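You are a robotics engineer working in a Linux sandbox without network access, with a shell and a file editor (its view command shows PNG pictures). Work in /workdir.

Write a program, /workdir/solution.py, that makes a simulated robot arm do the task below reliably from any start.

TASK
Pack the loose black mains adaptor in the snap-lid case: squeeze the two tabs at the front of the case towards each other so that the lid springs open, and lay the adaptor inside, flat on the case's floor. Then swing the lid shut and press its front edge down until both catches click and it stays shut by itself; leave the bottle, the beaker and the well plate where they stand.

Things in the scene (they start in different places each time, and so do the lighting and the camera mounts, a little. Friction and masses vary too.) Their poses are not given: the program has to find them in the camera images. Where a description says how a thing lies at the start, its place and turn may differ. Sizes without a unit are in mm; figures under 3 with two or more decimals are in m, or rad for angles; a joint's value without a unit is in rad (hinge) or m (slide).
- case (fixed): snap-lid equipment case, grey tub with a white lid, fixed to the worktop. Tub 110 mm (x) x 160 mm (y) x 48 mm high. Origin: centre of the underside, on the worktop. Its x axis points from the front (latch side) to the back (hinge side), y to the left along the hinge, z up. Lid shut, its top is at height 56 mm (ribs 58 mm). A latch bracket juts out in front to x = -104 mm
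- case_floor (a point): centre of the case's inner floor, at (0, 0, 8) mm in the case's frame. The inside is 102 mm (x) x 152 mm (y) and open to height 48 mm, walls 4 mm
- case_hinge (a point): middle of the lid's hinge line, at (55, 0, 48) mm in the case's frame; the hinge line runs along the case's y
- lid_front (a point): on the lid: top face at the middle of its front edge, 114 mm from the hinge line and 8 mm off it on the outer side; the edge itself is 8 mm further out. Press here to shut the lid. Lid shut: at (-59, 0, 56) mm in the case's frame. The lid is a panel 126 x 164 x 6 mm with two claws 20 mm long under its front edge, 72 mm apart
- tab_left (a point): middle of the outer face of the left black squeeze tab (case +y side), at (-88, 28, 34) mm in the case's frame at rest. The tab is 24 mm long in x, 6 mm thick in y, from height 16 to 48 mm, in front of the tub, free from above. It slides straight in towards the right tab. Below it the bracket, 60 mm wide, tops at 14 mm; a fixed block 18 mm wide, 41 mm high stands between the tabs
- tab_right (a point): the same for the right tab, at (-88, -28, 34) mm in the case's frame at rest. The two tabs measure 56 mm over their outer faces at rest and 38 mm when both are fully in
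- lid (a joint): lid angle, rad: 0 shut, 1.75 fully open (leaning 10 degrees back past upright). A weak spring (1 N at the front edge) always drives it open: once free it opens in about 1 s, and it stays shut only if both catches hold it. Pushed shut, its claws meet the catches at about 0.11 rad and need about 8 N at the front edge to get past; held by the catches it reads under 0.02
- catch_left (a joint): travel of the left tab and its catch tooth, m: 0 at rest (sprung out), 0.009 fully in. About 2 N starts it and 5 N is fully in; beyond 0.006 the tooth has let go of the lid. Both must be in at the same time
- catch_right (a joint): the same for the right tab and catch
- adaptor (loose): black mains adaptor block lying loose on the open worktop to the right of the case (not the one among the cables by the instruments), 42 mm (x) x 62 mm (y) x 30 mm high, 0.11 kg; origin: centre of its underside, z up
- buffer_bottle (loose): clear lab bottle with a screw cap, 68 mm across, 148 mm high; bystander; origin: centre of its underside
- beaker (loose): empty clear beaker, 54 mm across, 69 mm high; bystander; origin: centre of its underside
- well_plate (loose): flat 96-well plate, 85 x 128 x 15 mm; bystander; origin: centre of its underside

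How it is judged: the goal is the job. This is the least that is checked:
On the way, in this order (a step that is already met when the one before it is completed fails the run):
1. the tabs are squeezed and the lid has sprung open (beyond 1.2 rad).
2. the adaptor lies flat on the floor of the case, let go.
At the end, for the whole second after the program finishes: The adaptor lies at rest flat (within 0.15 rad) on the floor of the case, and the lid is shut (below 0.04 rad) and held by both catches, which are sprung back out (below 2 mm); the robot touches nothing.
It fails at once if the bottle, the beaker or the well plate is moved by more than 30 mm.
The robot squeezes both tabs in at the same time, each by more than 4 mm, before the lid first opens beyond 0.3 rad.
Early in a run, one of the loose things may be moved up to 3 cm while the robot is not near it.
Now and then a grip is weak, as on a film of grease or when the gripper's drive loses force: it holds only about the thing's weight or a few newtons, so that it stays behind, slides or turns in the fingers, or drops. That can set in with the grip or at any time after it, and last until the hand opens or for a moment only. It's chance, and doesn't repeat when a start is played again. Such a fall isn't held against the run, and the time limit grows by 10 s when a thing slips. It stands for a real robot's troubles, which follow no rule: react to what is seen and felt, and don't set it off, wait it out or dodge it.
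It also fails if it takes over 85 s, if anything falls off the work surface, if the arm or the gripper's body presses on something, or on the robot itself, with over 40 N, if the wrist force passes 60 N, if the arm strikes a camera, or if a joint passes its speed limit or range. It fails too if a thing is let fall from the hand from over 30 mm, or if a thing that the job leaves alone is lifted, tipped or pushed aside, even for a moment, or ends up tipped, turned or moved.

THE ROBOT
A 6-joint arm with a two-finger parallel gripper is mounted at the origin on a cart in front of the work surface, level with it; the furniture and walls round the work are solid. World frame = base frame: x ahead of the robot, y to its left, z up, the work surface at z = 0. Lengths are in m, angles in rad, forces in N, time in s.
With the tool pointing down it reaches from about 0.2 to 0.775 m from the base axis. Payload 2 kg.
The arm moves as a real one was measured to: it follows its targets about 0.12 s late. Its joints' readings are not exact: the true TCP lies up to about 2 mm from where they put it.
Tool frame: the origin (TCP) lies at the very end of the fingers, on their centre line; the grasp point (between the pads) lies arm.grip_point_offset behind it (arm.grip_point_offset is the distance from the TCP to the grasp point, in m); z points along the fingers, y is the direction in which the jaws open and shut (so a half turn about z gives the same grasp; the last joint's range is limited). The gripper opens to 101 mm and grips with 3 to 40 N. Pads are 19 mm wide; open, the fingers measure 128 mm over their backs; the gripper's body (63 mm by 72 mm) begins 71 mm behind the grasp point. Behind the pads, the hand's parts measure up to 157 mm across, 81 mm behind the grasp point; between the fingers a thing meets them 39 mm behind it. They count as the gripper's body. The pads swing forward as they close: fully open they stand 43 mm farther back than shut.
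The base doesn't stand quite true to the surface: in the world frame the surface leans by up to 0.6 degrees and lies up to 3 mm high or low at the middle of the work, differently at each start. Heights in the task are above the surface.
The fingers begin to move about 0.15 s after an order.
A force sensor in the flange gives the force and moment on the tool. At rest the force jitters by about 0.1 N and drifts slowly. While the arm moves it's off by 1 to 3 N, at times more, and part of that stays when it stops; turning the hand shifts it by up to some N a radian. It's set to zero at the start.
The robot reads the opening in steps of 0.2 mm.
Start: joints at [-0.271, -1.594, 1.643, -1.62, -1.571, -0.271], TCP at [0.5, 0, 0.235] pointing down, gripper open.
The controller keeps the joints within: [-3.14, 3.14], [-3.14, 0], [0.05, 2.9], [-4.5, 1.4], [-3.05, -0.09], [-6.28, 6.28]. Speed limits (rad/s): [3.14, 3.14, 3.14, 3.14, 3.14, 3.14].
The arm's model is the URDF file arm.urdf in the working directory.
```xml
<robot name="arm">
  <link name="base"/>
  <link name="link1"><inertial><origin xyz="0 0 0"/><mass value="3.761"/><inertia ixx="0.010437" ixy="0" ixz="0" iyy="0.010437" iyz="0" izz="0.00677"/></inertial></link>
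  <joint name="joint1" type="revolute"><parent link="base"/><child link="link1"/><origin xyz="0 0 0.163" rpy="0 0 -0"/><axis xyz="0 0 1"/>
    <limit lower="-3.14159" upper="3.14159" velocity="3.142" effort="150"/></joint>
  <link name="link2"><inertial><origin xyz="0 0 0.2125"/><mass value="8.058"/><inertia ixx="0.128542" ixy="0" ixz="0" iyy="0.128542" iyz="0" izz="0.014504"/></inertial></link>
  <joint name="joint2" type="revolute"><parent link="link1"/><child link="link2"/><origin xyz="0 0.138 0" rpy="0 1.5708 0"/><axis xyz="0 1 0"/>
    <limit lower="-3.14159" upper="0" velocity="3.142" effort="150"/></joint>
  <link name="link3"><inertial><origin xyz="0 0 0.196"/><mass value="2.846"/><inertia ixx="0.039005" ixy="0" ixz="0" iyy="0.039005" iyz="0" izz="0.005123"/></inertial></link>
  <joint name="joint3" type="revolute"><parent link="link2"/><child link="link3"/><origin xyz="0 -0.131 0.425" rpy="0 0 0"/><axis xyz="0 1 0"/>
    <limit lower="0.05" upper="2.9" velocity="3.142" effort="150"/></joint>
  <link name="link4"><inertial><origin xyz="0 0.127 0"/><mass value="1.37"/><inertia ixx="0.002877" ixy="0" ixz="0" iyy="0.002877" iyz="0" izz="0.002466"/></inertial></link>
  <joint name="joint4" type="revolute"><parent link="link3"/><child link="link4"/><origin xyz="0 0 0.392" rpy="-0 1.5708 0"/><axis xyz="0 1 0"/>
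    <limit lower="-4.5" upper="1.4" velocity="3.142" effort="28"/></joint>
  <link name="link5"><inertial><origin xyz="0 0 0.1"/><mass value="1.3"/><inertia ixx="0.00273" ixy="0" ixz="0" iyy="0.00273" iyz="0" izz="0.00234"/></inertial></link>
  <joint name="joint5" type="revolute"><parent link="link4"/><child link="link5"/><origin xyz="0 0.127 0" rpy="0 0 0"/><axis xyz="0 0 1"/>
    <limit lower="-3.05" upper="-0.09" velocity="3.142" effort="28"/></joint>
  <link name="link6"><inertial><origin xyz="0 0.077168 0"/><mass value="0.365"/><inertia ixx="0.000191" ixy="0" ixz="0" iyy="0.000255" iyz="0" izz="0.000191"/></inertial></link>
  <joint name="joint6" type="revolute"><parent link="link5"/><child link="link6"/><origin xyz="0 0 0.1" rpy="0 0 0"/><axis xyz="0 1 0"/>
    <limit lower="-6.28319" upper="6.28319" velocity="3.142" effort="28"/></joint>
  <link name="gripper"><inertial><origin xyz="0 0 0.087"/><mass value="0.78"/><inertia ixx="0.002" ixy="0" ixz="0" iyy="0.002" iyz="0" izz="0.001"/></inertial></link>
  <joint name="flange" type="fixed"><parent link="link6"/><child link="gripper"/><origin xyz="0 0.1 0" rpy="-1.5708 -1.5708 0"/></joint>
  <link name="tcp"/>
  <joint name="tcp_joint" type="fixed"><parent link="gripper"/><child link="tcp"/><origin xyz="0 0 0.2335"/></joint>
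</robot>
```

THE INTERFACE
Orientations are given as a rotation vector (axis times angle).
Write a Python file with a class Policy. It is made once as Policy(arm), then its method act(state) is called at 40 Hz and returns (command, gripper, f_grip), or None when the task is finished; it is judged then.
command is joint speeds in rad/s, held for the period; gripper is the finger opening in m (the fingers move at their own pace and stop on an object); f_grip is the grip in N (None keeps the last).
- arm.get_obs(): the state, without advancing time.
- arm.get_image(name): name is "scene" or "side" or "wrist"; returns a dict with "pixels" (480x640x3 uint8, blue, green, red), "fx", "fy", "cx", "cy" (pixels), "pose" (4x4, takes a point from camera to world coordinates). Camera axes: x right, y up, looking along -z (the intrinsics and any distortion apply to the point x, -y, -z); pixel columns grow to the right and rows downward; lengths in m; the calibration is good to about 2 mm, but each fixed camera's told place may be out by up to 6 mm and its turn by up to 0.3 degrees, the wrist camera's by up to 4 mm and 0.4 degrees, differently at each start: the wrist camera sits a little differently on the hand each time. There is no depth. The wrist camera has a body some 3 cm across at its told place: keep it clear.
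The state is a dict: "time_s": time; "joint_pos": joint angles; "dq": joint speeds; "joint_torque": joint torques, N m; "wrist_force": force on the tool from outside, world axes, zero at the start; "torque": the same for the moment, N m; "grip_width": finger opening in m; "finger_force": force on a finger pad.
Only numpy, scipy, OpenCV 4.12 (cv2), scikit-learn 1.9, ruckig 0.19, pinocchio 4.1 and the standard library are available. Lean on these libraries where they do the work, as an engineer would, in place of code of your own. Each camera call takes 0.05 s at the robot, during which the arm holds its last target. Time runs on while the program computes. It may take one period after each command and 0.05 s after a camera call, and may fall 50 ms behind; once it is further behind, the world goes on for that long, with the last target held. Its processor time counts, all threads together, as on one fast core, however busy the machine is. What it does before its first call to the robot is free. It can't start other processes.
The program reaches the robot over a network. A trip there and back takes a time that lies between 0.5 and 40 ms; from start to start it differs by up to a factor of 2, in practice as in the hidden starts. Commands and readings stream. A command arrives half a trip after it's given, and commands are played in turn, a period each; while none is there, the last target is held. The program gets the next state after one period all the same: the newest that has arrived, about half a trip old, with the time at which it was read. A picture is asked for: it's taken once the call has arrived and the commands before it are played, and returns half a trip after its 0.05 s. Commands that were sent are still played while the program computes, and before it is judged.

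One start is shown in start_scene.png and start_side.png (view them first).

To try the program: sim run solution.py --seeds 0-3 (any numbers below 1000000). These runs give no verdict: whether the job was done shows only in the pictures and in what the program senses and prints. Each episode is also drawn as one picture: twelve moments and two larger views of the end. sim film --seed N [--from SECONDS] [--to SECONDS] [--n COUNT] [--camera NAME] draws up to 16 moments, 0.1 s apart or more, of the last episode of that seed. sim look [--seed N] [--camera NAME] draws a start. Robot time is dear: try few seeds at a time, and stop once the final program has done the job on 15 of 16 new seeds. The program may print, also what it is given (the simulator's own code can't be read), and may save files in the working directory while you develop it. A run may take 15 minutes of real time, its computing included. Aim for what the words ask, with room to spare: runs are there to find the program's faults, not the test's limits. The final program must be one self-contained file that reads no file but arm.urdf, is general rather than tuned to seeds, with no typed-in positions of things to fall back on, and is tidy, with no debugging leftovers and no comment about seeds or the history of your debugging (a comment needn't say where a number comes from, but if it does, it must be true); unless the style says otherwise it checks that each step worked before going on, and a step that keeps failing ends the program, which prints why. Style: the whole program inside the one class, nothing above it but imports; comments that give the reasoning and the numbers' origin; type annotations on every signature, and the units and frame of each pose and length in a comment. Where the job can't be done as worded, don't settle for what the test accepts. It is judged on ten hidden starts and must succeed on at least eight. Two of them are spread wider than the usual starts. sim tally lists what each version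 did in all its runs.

View /workdir/start_scene.png

View /workdir/start_side.png

```bash
cd /workdir; ls -la; sim --help; sim run --help; sim look --help; sim film --help; nproc; python3 -V
```

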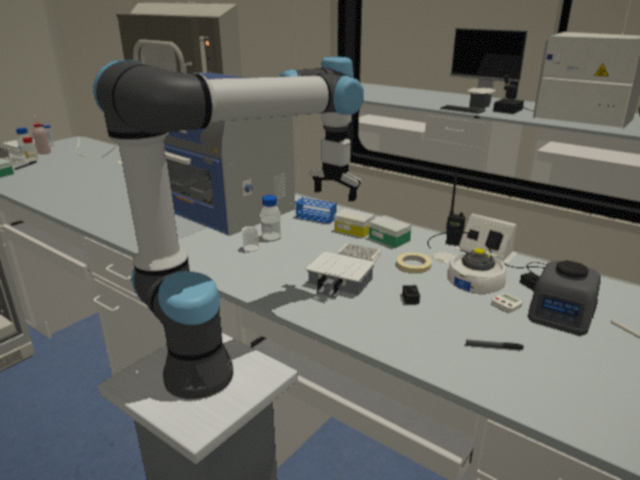

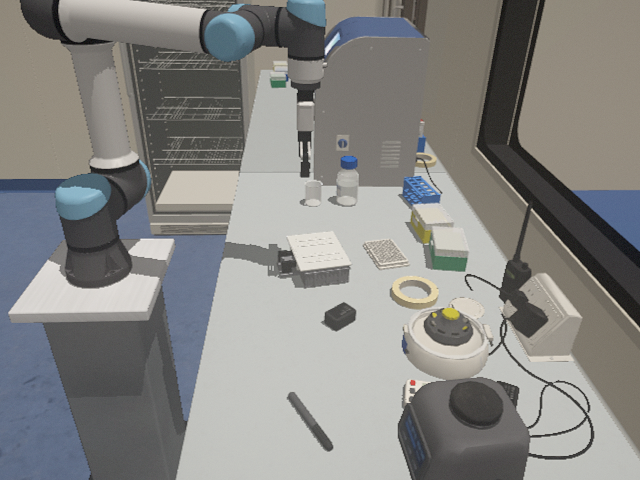

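```text
total 888
drwxr-xr-x  3 agent agent   4096 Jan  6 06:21 .
drwxr-xr-x 23 root  root    4096 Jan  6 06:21 ..
-rw-r--r--  1 agent agent   2854 Jan  1  1970 arm.urdf
drwxr-xr-x  2 agent agent   4096 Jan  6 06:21 pics
-rw-r--r--  1 agent agent 435479 Jan  1  1970 start_scene.png
-rw-r--r--  1 agent agent 452394 Jan  1  1970 start_side.png
usage: sim [-h] {run,look,film,tally} ...

positional arguments:
  {run,look,film,tally}

options:
  -h, --help            show this help message and exit
usage: sim run [-h] [--seeds SEEDS] [--film] program

positional arguments:
  program

options:
  -h, --help     show this help message and exit
  --seeds SEEDS
  --film
usage: sim look [-h] [--seed SEED] [--camera CAMERA]

options:
  -h, --help       show this help message and exit
  --seed SEED
  --camera CAMERA
usage: sim film [-h] [--seed SEED] [--from START] [--to STOP] [--n N]
                [--camera CAMERA]

options:
  -h, --help       show this help message and exit
  --seed SEED
  --from START
  --to STOP
  --n N
  --camera CAMERA
4
Python 3.13.15
```

```bash
cd /workdir; for s in 0 1 2 3; do for c in wrist side scene; do sim look --seed $s --camera $c; done; done; ls pics; sim tally
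```

```text
picture: /workdir/pics/look_1.png
picture: /workdir/pics/look_2.png
picture: /workdir/pics/look_3.png
picture: /workdir/pics/look_4.png
picture: /workdir/pics/look_5.png
picture: /workdir/pics/look_6.png
picture: /workdir/pics/look_7.png
picture: /workdir/pics/look_8.png
picture: /workdir/pics/look_9.png
picture: /workdir/pics/look_10.png
picture: /workdir/pics/look_11.png
picture: /workdir/pics/look_12.png
look_1.png
look_10.png
look_11.png
look_12.png
look_2.png
look_3.png
look_4.png
look_5.png
look_6.png
look_7.png
look_8.png
look_9.png
no runs yet
```

```bash
cd /workdir; python3 -c "
import cv2,numpy as np
im=[cv2.imread(f'pics/look_{i}.png') for i in range(1,13)]
print([i.shape for i in im])
cv2.imwrite('m.png',np.vstack([np.hstack(im[3*i:3*i+3]) for i in range(4)]))"
```

View /workdir/m.png

```text
[(480, 640, 3), (480, 640, 3), (480, 640, 3), (480, 640, 3), (480, 640, 3), (480, 640, 3), (480, 640, 3), (480, 640, 3), (480, 640, 3), (480, 640, 3), (480, 640, 3), (480, 640, 3)]
```

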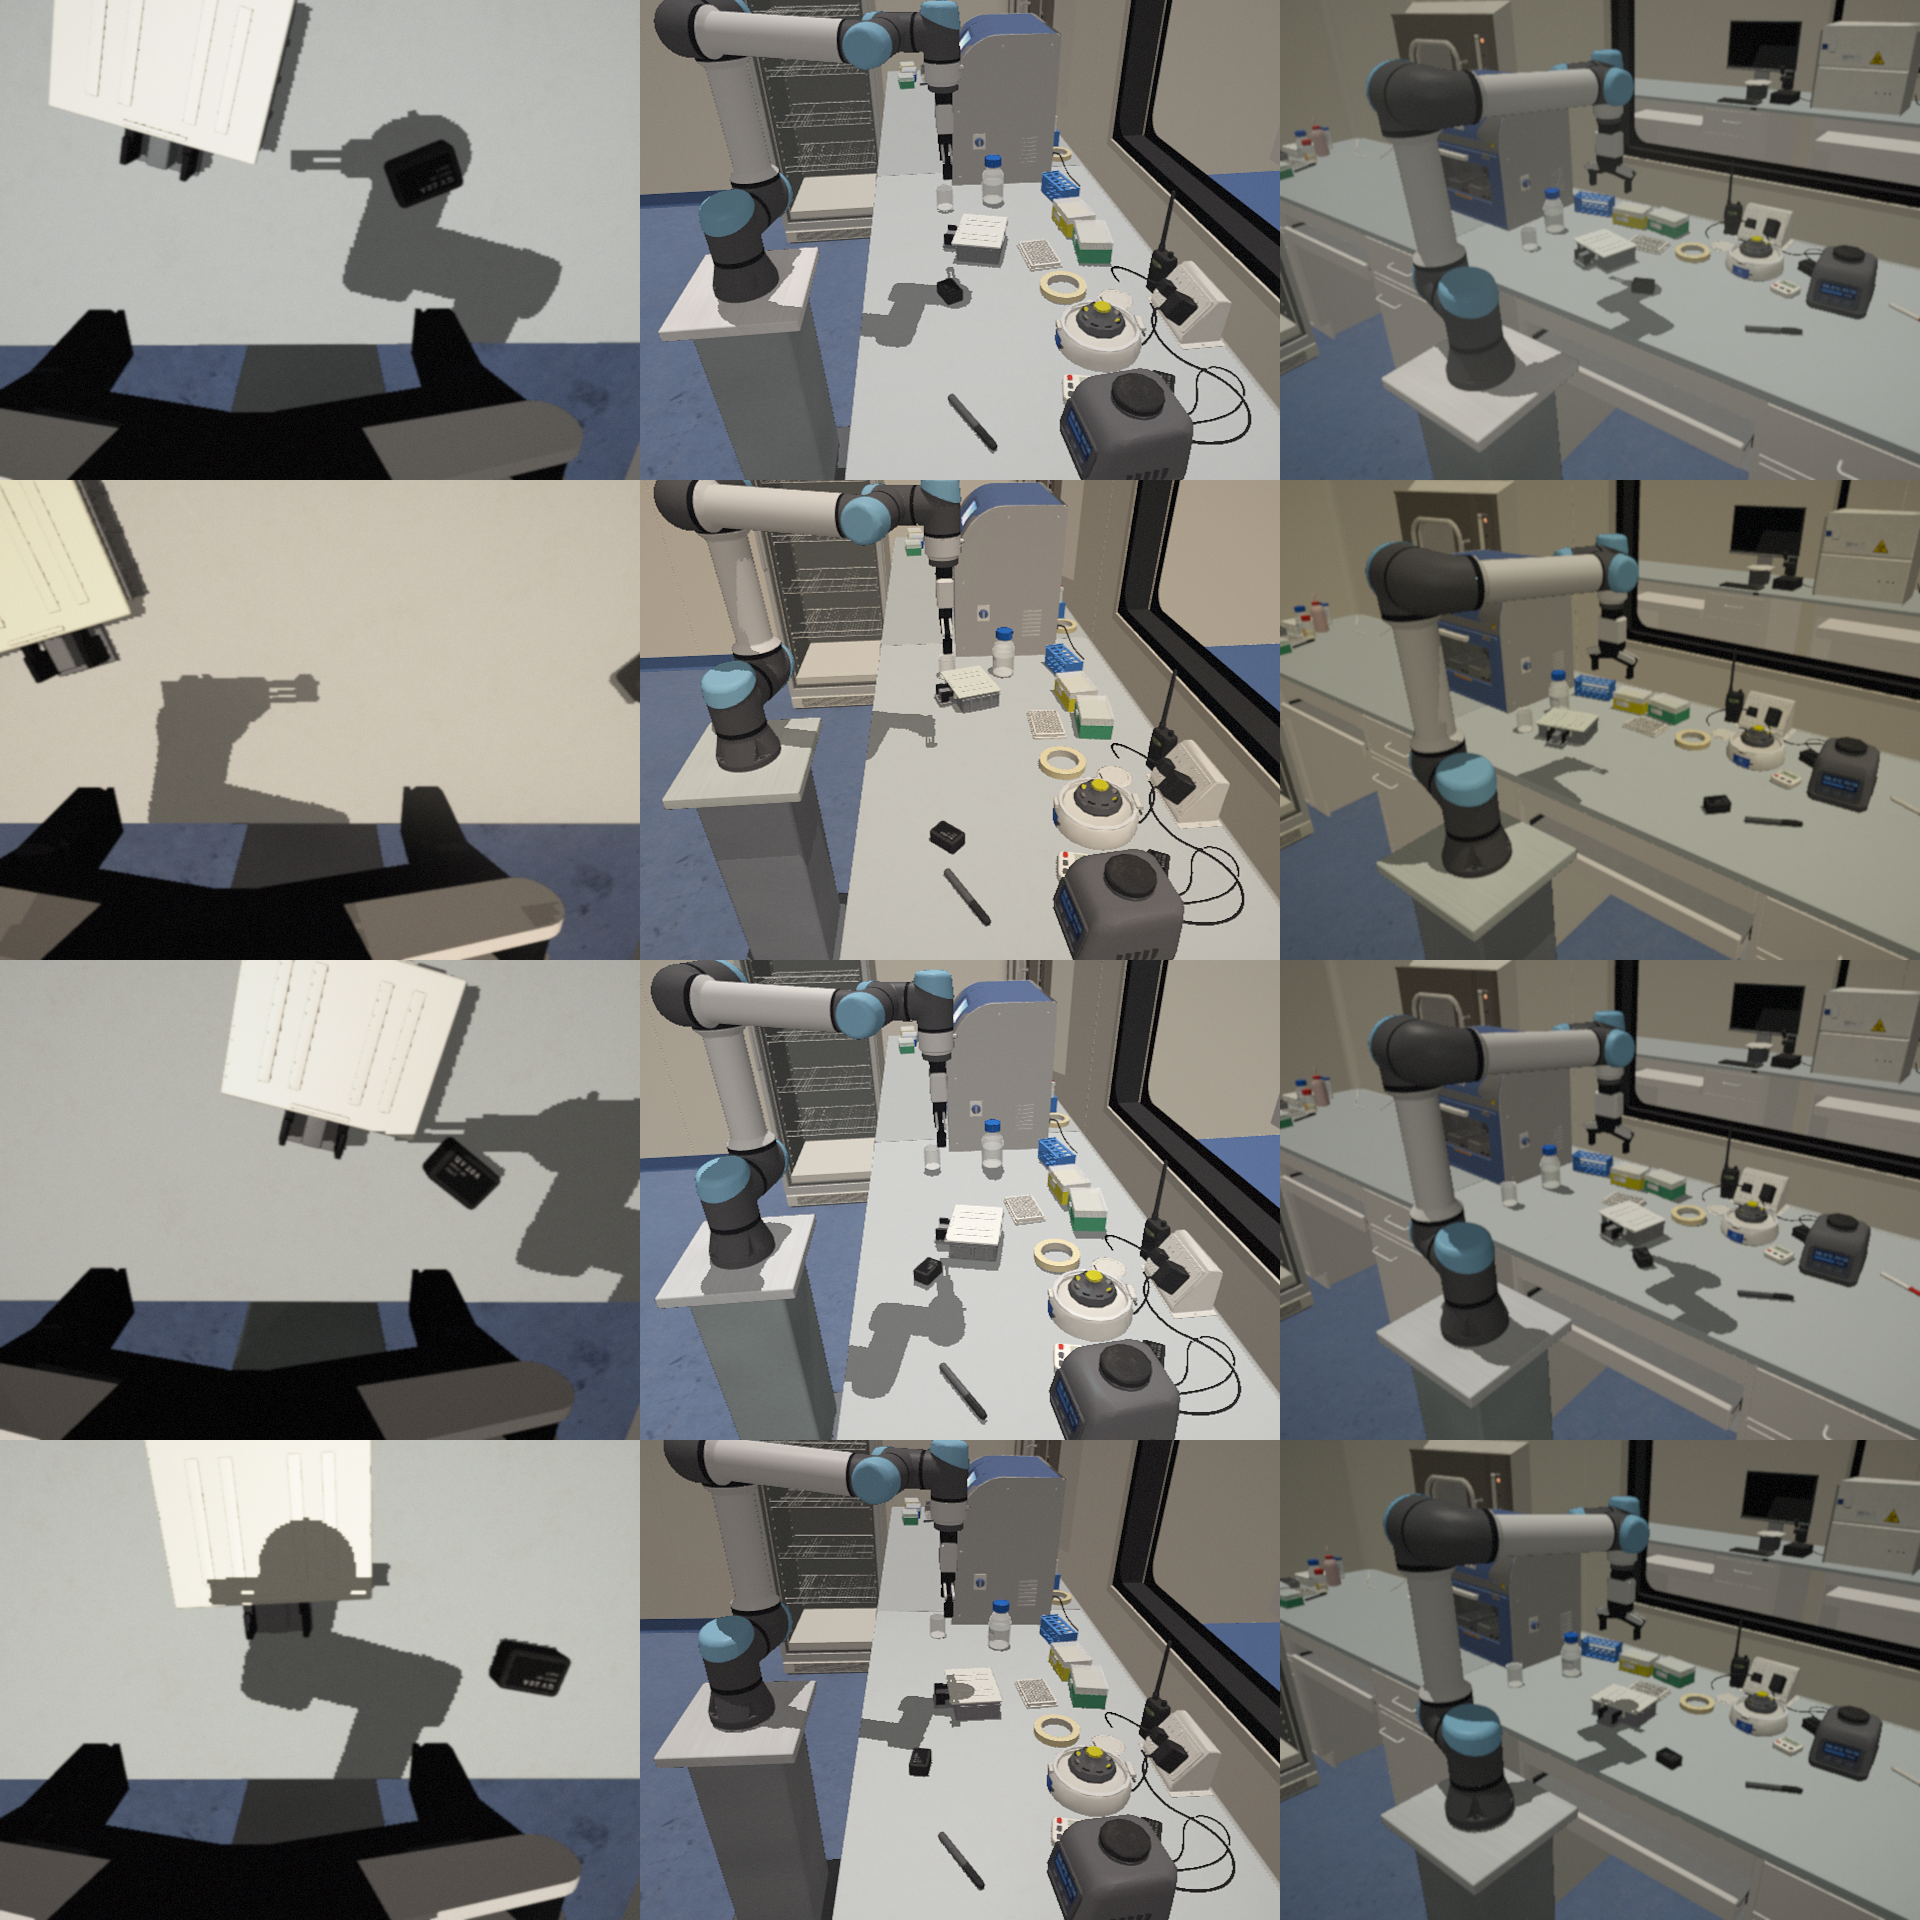

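```bash
cd /workdir; for s in $(seq 4 27); do sim look --seed $s --camera side >/dev/null; done; python3 -c "
import cv2,numpy as np
im=[cv2.imread(f'pics/look_{i}.png')[130:450,170:500] for i in range(13,37)]
cv2.imwrite('m.png',np.vstack([np.hstack(im[6*i:6*i+6]) for i in range(4)]))"
```

View /workdir/m.png

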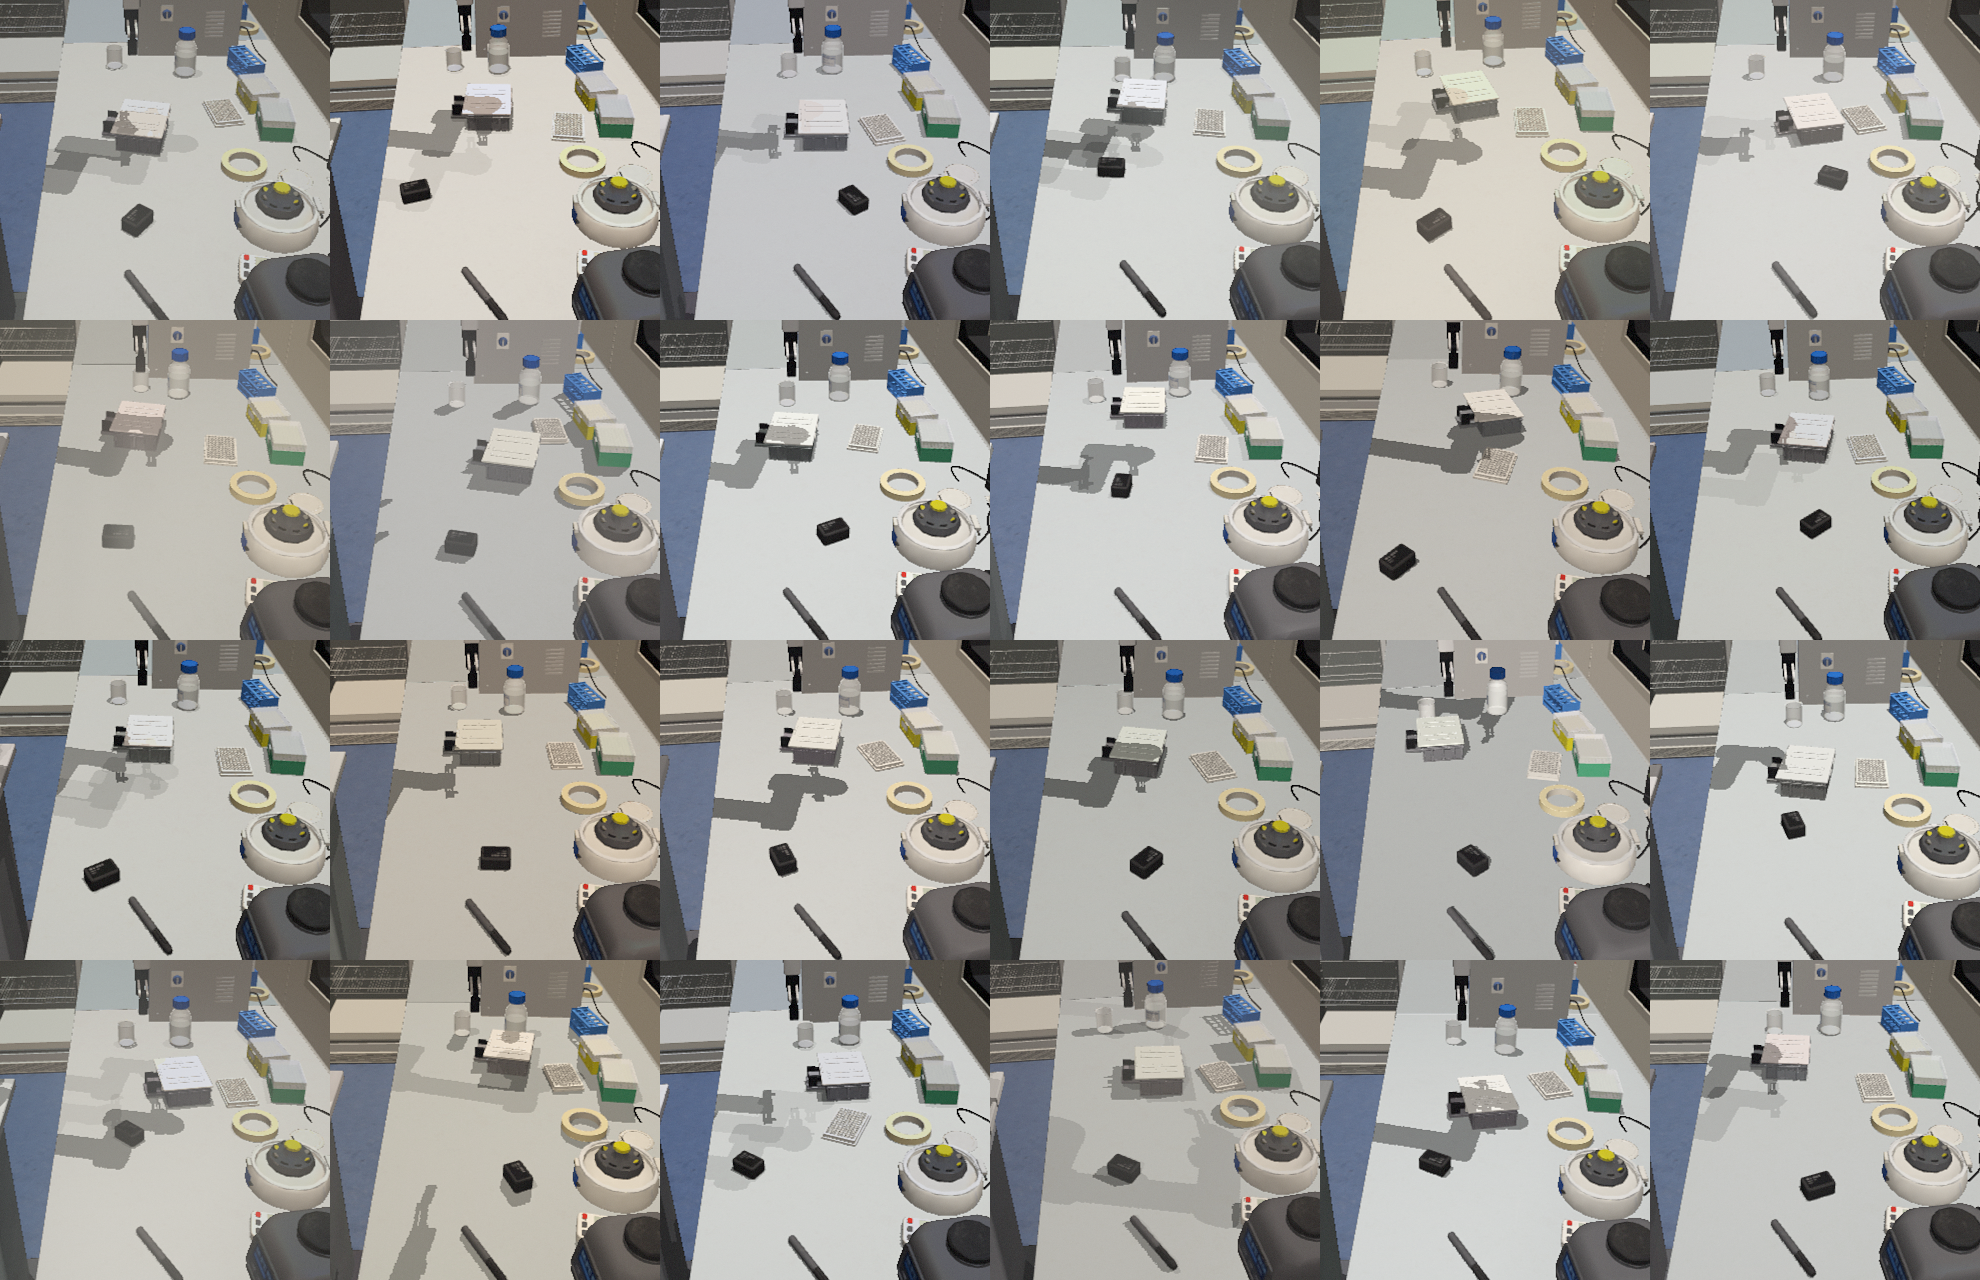

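```bash
cd /workdir; mkdir -p dev data; cat > dev/probe.py <<'E'
import numpy as np, pinocchio as pin, pickle, time
from scipy.spatial.transform import Rotation as Rot
class Policy:
    def __init__(s,arm):
        s.arm=arm; s.m=pin.buildModelFromUrdf('arm.urdf'); s.d=s.m.createData(); s.f=s.m.getFrameId('tcp')
        s.g=s.run(); s.q=None; s.w=0.101; s.log=[]; s.shots=[]
    def fk(s,q):
        pin.framesForwardKinematics(s.m,s.d,q); return s.d.oMf[s.f].homogeneous.copy()
    def ik(s,T,q):
        q=q.copy()
        for _ in range(30):
            e=pin.log6(pin.SE3(np.linalg.inv(s.fk(q))@T)).vector
            if np.abs(e).max()<1e-6:break
            q+=np.linalg.solve(pin.computeFrameJacobian(s.m,s.d,q,s.f),e)*0.7
        return q
    def act(s,st):
        s.st=st
        if s.q is None: s.q=np.array(st['joint_pos'])
        s.log.append((dict(st),s.q.copy()))
        q=next(s.g,None)
        if q is None:return None
        v=(q-s.q)*40; s.q=q
        return v,s.w,20.
    def go(s,p,R,T):
        M=np.eye(4);M[:3,:3]=R;M[:3,3]=p;q0=s.q.copy();q1=s.ik(M,q0);n=int(T*40)
        for i in range(1,n+1):
            u=i/n; yield q0+(q1-q0)*(10*u**3-15*u**4+6*u**5)
        for i in range(14): yield s.q
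    def shot(s,n):
        im=s.arm.get_image(n); s.shots.append((n,im,np.array(s.st['joint_pos']),s.st['grip_width'])); return im
    def run(s):
        np.set_printoptions(precision=4,suppress=True)
        T=s.fk(s.q); R=T[:3,:3]; print(T,s.arm.grip_point_offset,s.st)
        for n in('scene','side','wrist'):
            im=s.shot(n); print(n,{k:v for k,v in im.items() if k!='pixels'})
        print(np.linalg.inv(T)@im['pose'])
        yield from s.go([0.55,0.0,0.36],R,1.2); s.shot('wrist'); s.shot('side')
        s.w=0.0
        yield from s.go([0.55,0.05,0.25],R,1.0); yield from s.go([0.55,0.05,0.25],R,0.5); s.shot('wrist'); s.shot('side');s.shot('scene')
        pickle.dump((s.shots,s.log),open(f'data/p{int(time.time()*1000)}.pkl','wb'))
E
sim run dev/probe.py --seeds 1; ls data
```

```text
seed 1: ran (5.46 s)
  peaks (forces smoothed over 0.04 s; joint_speed as a share of its limit): {'wrist_N': 0.8, 'joint_speed': 0.24}
  printed:
    [[ 1.     0.    -0.     0.5  ]
     [ 0.    -1.    -0.     0.   ]
     [-0.     0.    -1.     0.235]
     [ 0.     0.     0.     1.   ]] 0.015 {'time_s': 0.0, 'joint_pos': array([-0.2713, -1.5939,  1.6434, -1.6203, -1.5708, -0.2713]), 'dq': array([-0.0002,  0.0003, -0.0009, -0.0003,  0.0016,  0.0015]), 'joint_torque': array([ -0.0353, -21.1306, -22.5056,  -2.4353,   0.035 ,   0.03  ]), 'wrist_force': array([0., 0., 0.]), 'torque': array([0.0049, 0.0033, 0.0018]), 'finger_force': 0.0, 'grip_width': 0.1008}
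    scene {'fx': 527.4316065893449, 'fy': 527.4316065893449, 'cx': 326.50844382491437, 'cy': 251.2876012739848, 'pose': array([[ 0.6009,  0.3617, -0.7128, -0.5575],
           [-0.7993,  0.2625, -0.5406, -0.785 ],
           [-0.0084,  0.8945,  0.4469,  0.7658],
           [ 0.    ,  0.    ,  0.    ,  1.    ]])}
    side {'fx': 511.6774097423902, 'fy': 511.6774097423902, 'cx': 323.0468531649511, 'cy': 236.3008398921881, 'pose': array([[ 0.9963,  0.0602, -0.0617,  0.4604],
           [-0.0843,  0.5306, -0.8434, -1.0714],
           [-0.0181,  0.8455,  0.5337,  0.7505],
           [ 0.    ,  0.    ,  0.    ,  1.    ]])}
    wrist {'fx': 428.86543010841854, 'fy': 428.86543010841854, 'cx': 324.09560991541986, 'cy': 239.4881562589086, 'pose': array([[-0.0005,  0.9233,  0.3842,  0.5867],
           [-1.    , -0.0002, -0.0008, -0.0201],
           [-0.0007, -0.3842,  0.9233,  0.4073],
           [ 0.    ,  0.    ,  0.    ,  1.    ]])}
    [[-0.0005  0.9233  0.3842  0.0867]
     [ 1.      0.0002  0.0008  0.0201]
     [ 0.0007  0.3842 -0.9233 -0.1723]
     [ 0.      0.      0.      1.    ]]
seed 1 drawn, picture: /workdir/pics/film_1_1.png
1 run
p1799216840627.pkl
```

```bash
cd /workdir; python3 -c "
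import cv2,numpy as np,pickle,glob
np.set_printoptions(precision=4,suppress=True,linewidth=200)
sh,log=pickle.load(open(glob.glob('data/p*')[0],'rb'))
print(sh[0][1].keys())
im=[s[1]['pixels'] for s in sh[2:]]
cv2.imwrite('m.png',np.vstack([np.hstack(im[3*i:3*i+3]) for i in range(2)]))
for st,q in log[::4]: print(round(st['time_s'],3),st['joint_pos']-q,st['grip_width'],st['wrist_force'],st['finger_force'])
"
```

View /workdir/m.png

```text
dict_keys(['pixels', 'fx', 'fy', 'cx', 'cy', 'pose'])
0.0 [0. 0. 0. 0. 0. 0.] 0.1008 [0. 0. 0.] 0.0
0.25 [-0.0001 -0.0008  0.0024 -0.0016 -0.     -0.0001] 0.1008 [-0.0412  0.0525 -0.5398] 0.0
0.35 [-0.0007 -0.0044  0.0137 -0.0091 -0.     -0.0007] 0.1008 [-0.2354  0.4015  0.053 ] 0.0
0.45 [-0.0016 -0.0102  0.032  -0.0213 -0.     -0.0016] 0.1008 [-0.698   0.3631 -0.3432] 0.0
0.55 [-0.0026 -0.0166  0.0519 -0.0348 -0.     -0.0026] 0.1008 [0.0923 1.2807 0.0521] 0.0
0.65 [-0.0035 -0.0221  0.0688 -0.0462 -0.     -0.0035] 0.1008 [-0.0633  0.4697 -1.795 ] 0.0
0.75 [-0.0041 -0.0254  0.0791 -0.0534 -0.     -0.004 ] 0.1008 [ 0.3282  1.0057 -2.609 ] 0.0
0.85 [-0.0042 -0.0261  0.081  -0.0549 -0.     -0.0042] 0.1008 [-0.6618 -0.3937 -0.5614] 0.0
0.95 [-0.0038 -0.0239  0.0742 -0.0505 -0.     -0.0038] 0.1008 [ 0.3474  0.2586 -0.1023] 0.0
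1.05 [-0.0031 -0.0193  0.0599 -0.0409 -0.     -0.0031] 0.1008 [-0.68   -0.2588  1.0781] 0.0
1.15 [-0.0021 -0.0132  0.0407 -0.028   0.     -0.0021] 0.1008 [-0.7406 -0.2258 -0.9135] 0.0
1.25 [-0.0011 -0.0068  0.0209 -0.0146  0.     -0.0011] 0.1008 [0.3052 0.1111 0.4407] 0.0
1.35 [-0.0003 -0.0021  0.0063 -0.0046  0.     -0.0003] 0.1008 [ 0.1199 -0.1892  0.3916] 0.0
1.45 [-0.0001 -0.0004  0.0012 -0.001  -0.     -0.0001] 0.1008 [ 0.2981  0.259  -0.2663] 0.0
1.55 [-0.     -0.0001  0.0002 -0.0003 -0.     -0.    ] 0.1008 [ 0.285  -0.0404  0.0812] 0.0
1.65 [-0. -0.  0. -0. -0. -0.] 0.1008 [ 0.0485  0.2428 -0.0035] 0.0
1.85 [-0.0001  0.     -0.0004  0.0003 -0.     -0.0001] 0.1008 [0.1377 0.1777 0.1438] 0.0
1.95 [-0.0021  0.0007 -0.0074  0.0066 -0.     -0.0021] 0.1008 [0.4471 0.2083 0.1399] 0.0
2.05 [-0.0067  0.0021 -0.0231  0.0205 -0.     -0.0065] 0.0946 [-0.0098  0.2003  0.9619] 0.0
2.15 [-0.012   0.0039 -0.0415  0.0369 -0.     -0.0118] 0.0848 [0.1088 1.0181 0.444 ] 0.0
2.25 [-0.0162  0.0053 -0.0562  0.0501 -0.     -0.016 ] 0.0718 [1.6157 0.415  0.131 ] 0.0
2.35 [-0.0181  0.0061 -0.063   0.0565 -0.     -0.018 ] 0.056 [0.4268 0.4519 1.0291] 0.0
2.45 [-0.0173  0.0059 -0.0602  0.0542 -0.     -0.0173] 0.0388 [ 0.1889 -0.9947  0.2451] 0.0
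2.55 [-0.0139  0.0049 -0.0484  0.0439  0.     -0.0139] 0.026000000000000002 [ 0.1946  0.7492 -1.0586] 0.0
2.65 [-0.0088  0.0032 -0.0308  0.0282  0.     -0.0089] 0.0132 [0.4425 0.74   0.4192] 0.0
2.75 [-0.0037  0.0015 -0.013   0.0123  0.     -0.0039] 0.0008 [0.2187 0.0715 0.3106] 0.0
2.85 [-0.0008  0.0004 -0.003   0.0031  0.     -0.0009] -0.0 [0.4512 0.2557 0.1854] 0.0
2.95 [-0.0001  0.0001 -0.0005  0.0006  0.     -0.0002] -0.0 [-0.1099  0.1285  0.0446] 0.0
3.05 [-0.      0.     -0.0001  0.0001 -0.     -0.    ] -0.0 [-0.0455  0.0553  0.3135] 0.0
3.15 [-0.  0. -0.  0. -0. -0.] -0.0 [0.0752 0.1162 0.4256] 0.0
3.25 [-0. -0. -0.  0. -0. -0.] -0.0 [0.2675 0.2179 0.249 ] 0.0
3.35 [-0. -0. -0. -0. -0. -0.] -0.0 [-0.0663 -0.2953  0.5578] 0.0
3.45 [-0. -0. -0.  0. -0. -0.] -0.0 [-0.2026  0.4742  0.26  ] 0.0
3.55 [-0. -0.  0. -0. -0. -0.] -0.0 [0.1945 0.3282 0.4663] 0.0
3.65 [-0. -0.  0. -0. -0. -0.] -0.0 [-0.1767  0.1464  0.2283] 0.0
3.75 [-0. -0.  0. -0. -0.  0.] -0.0 [0.1926 0.125  0.2394] 0.0
3.85 [-0. -0.  0. -0. -0. -0.] -0.0 [0.0393 0.2877 0.3786] 0.0
3.95 [ 0. -0. -0. -0. -0. -0.] -0.0 [0.0851 0.0011 0.3491] 0.0
```

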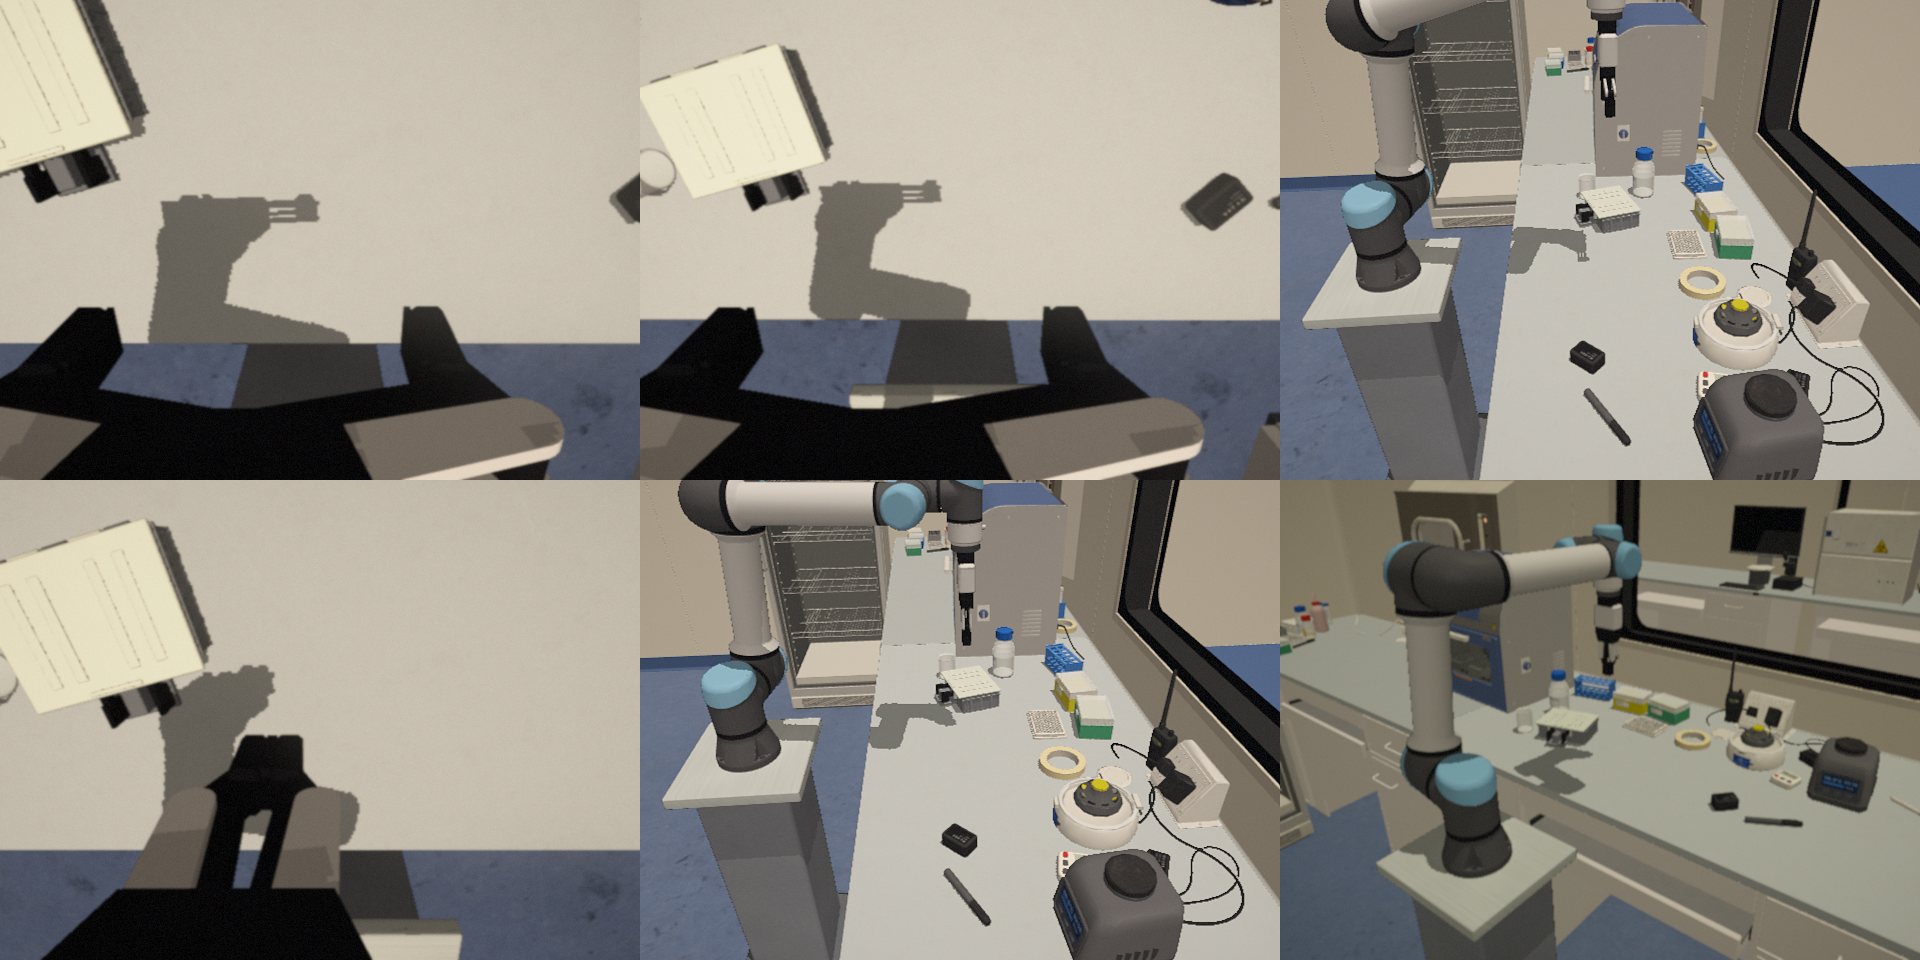

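```bash
cd /workdir; for s in $(seq 4 39); do sim look --seed $s --camera wrist >/dev/null; done; python3 -c "
import cv2,numpy as np
im=[cv2.putText(cv2.resize(cv2.imread(f'pics/look_{i}.png')[:360],None,fx=.5,fy=.5,interpolation=cv2.INTER_AREA),str(i-33),(150,170),0,.6,(0,0,255),2) for i in range(37,73)]
cv2.imwrite('m.png',np.vstack([np.hstack(im[6*i:6*i+6]) for i in range(6)]))"
```

View /workdir/m.png

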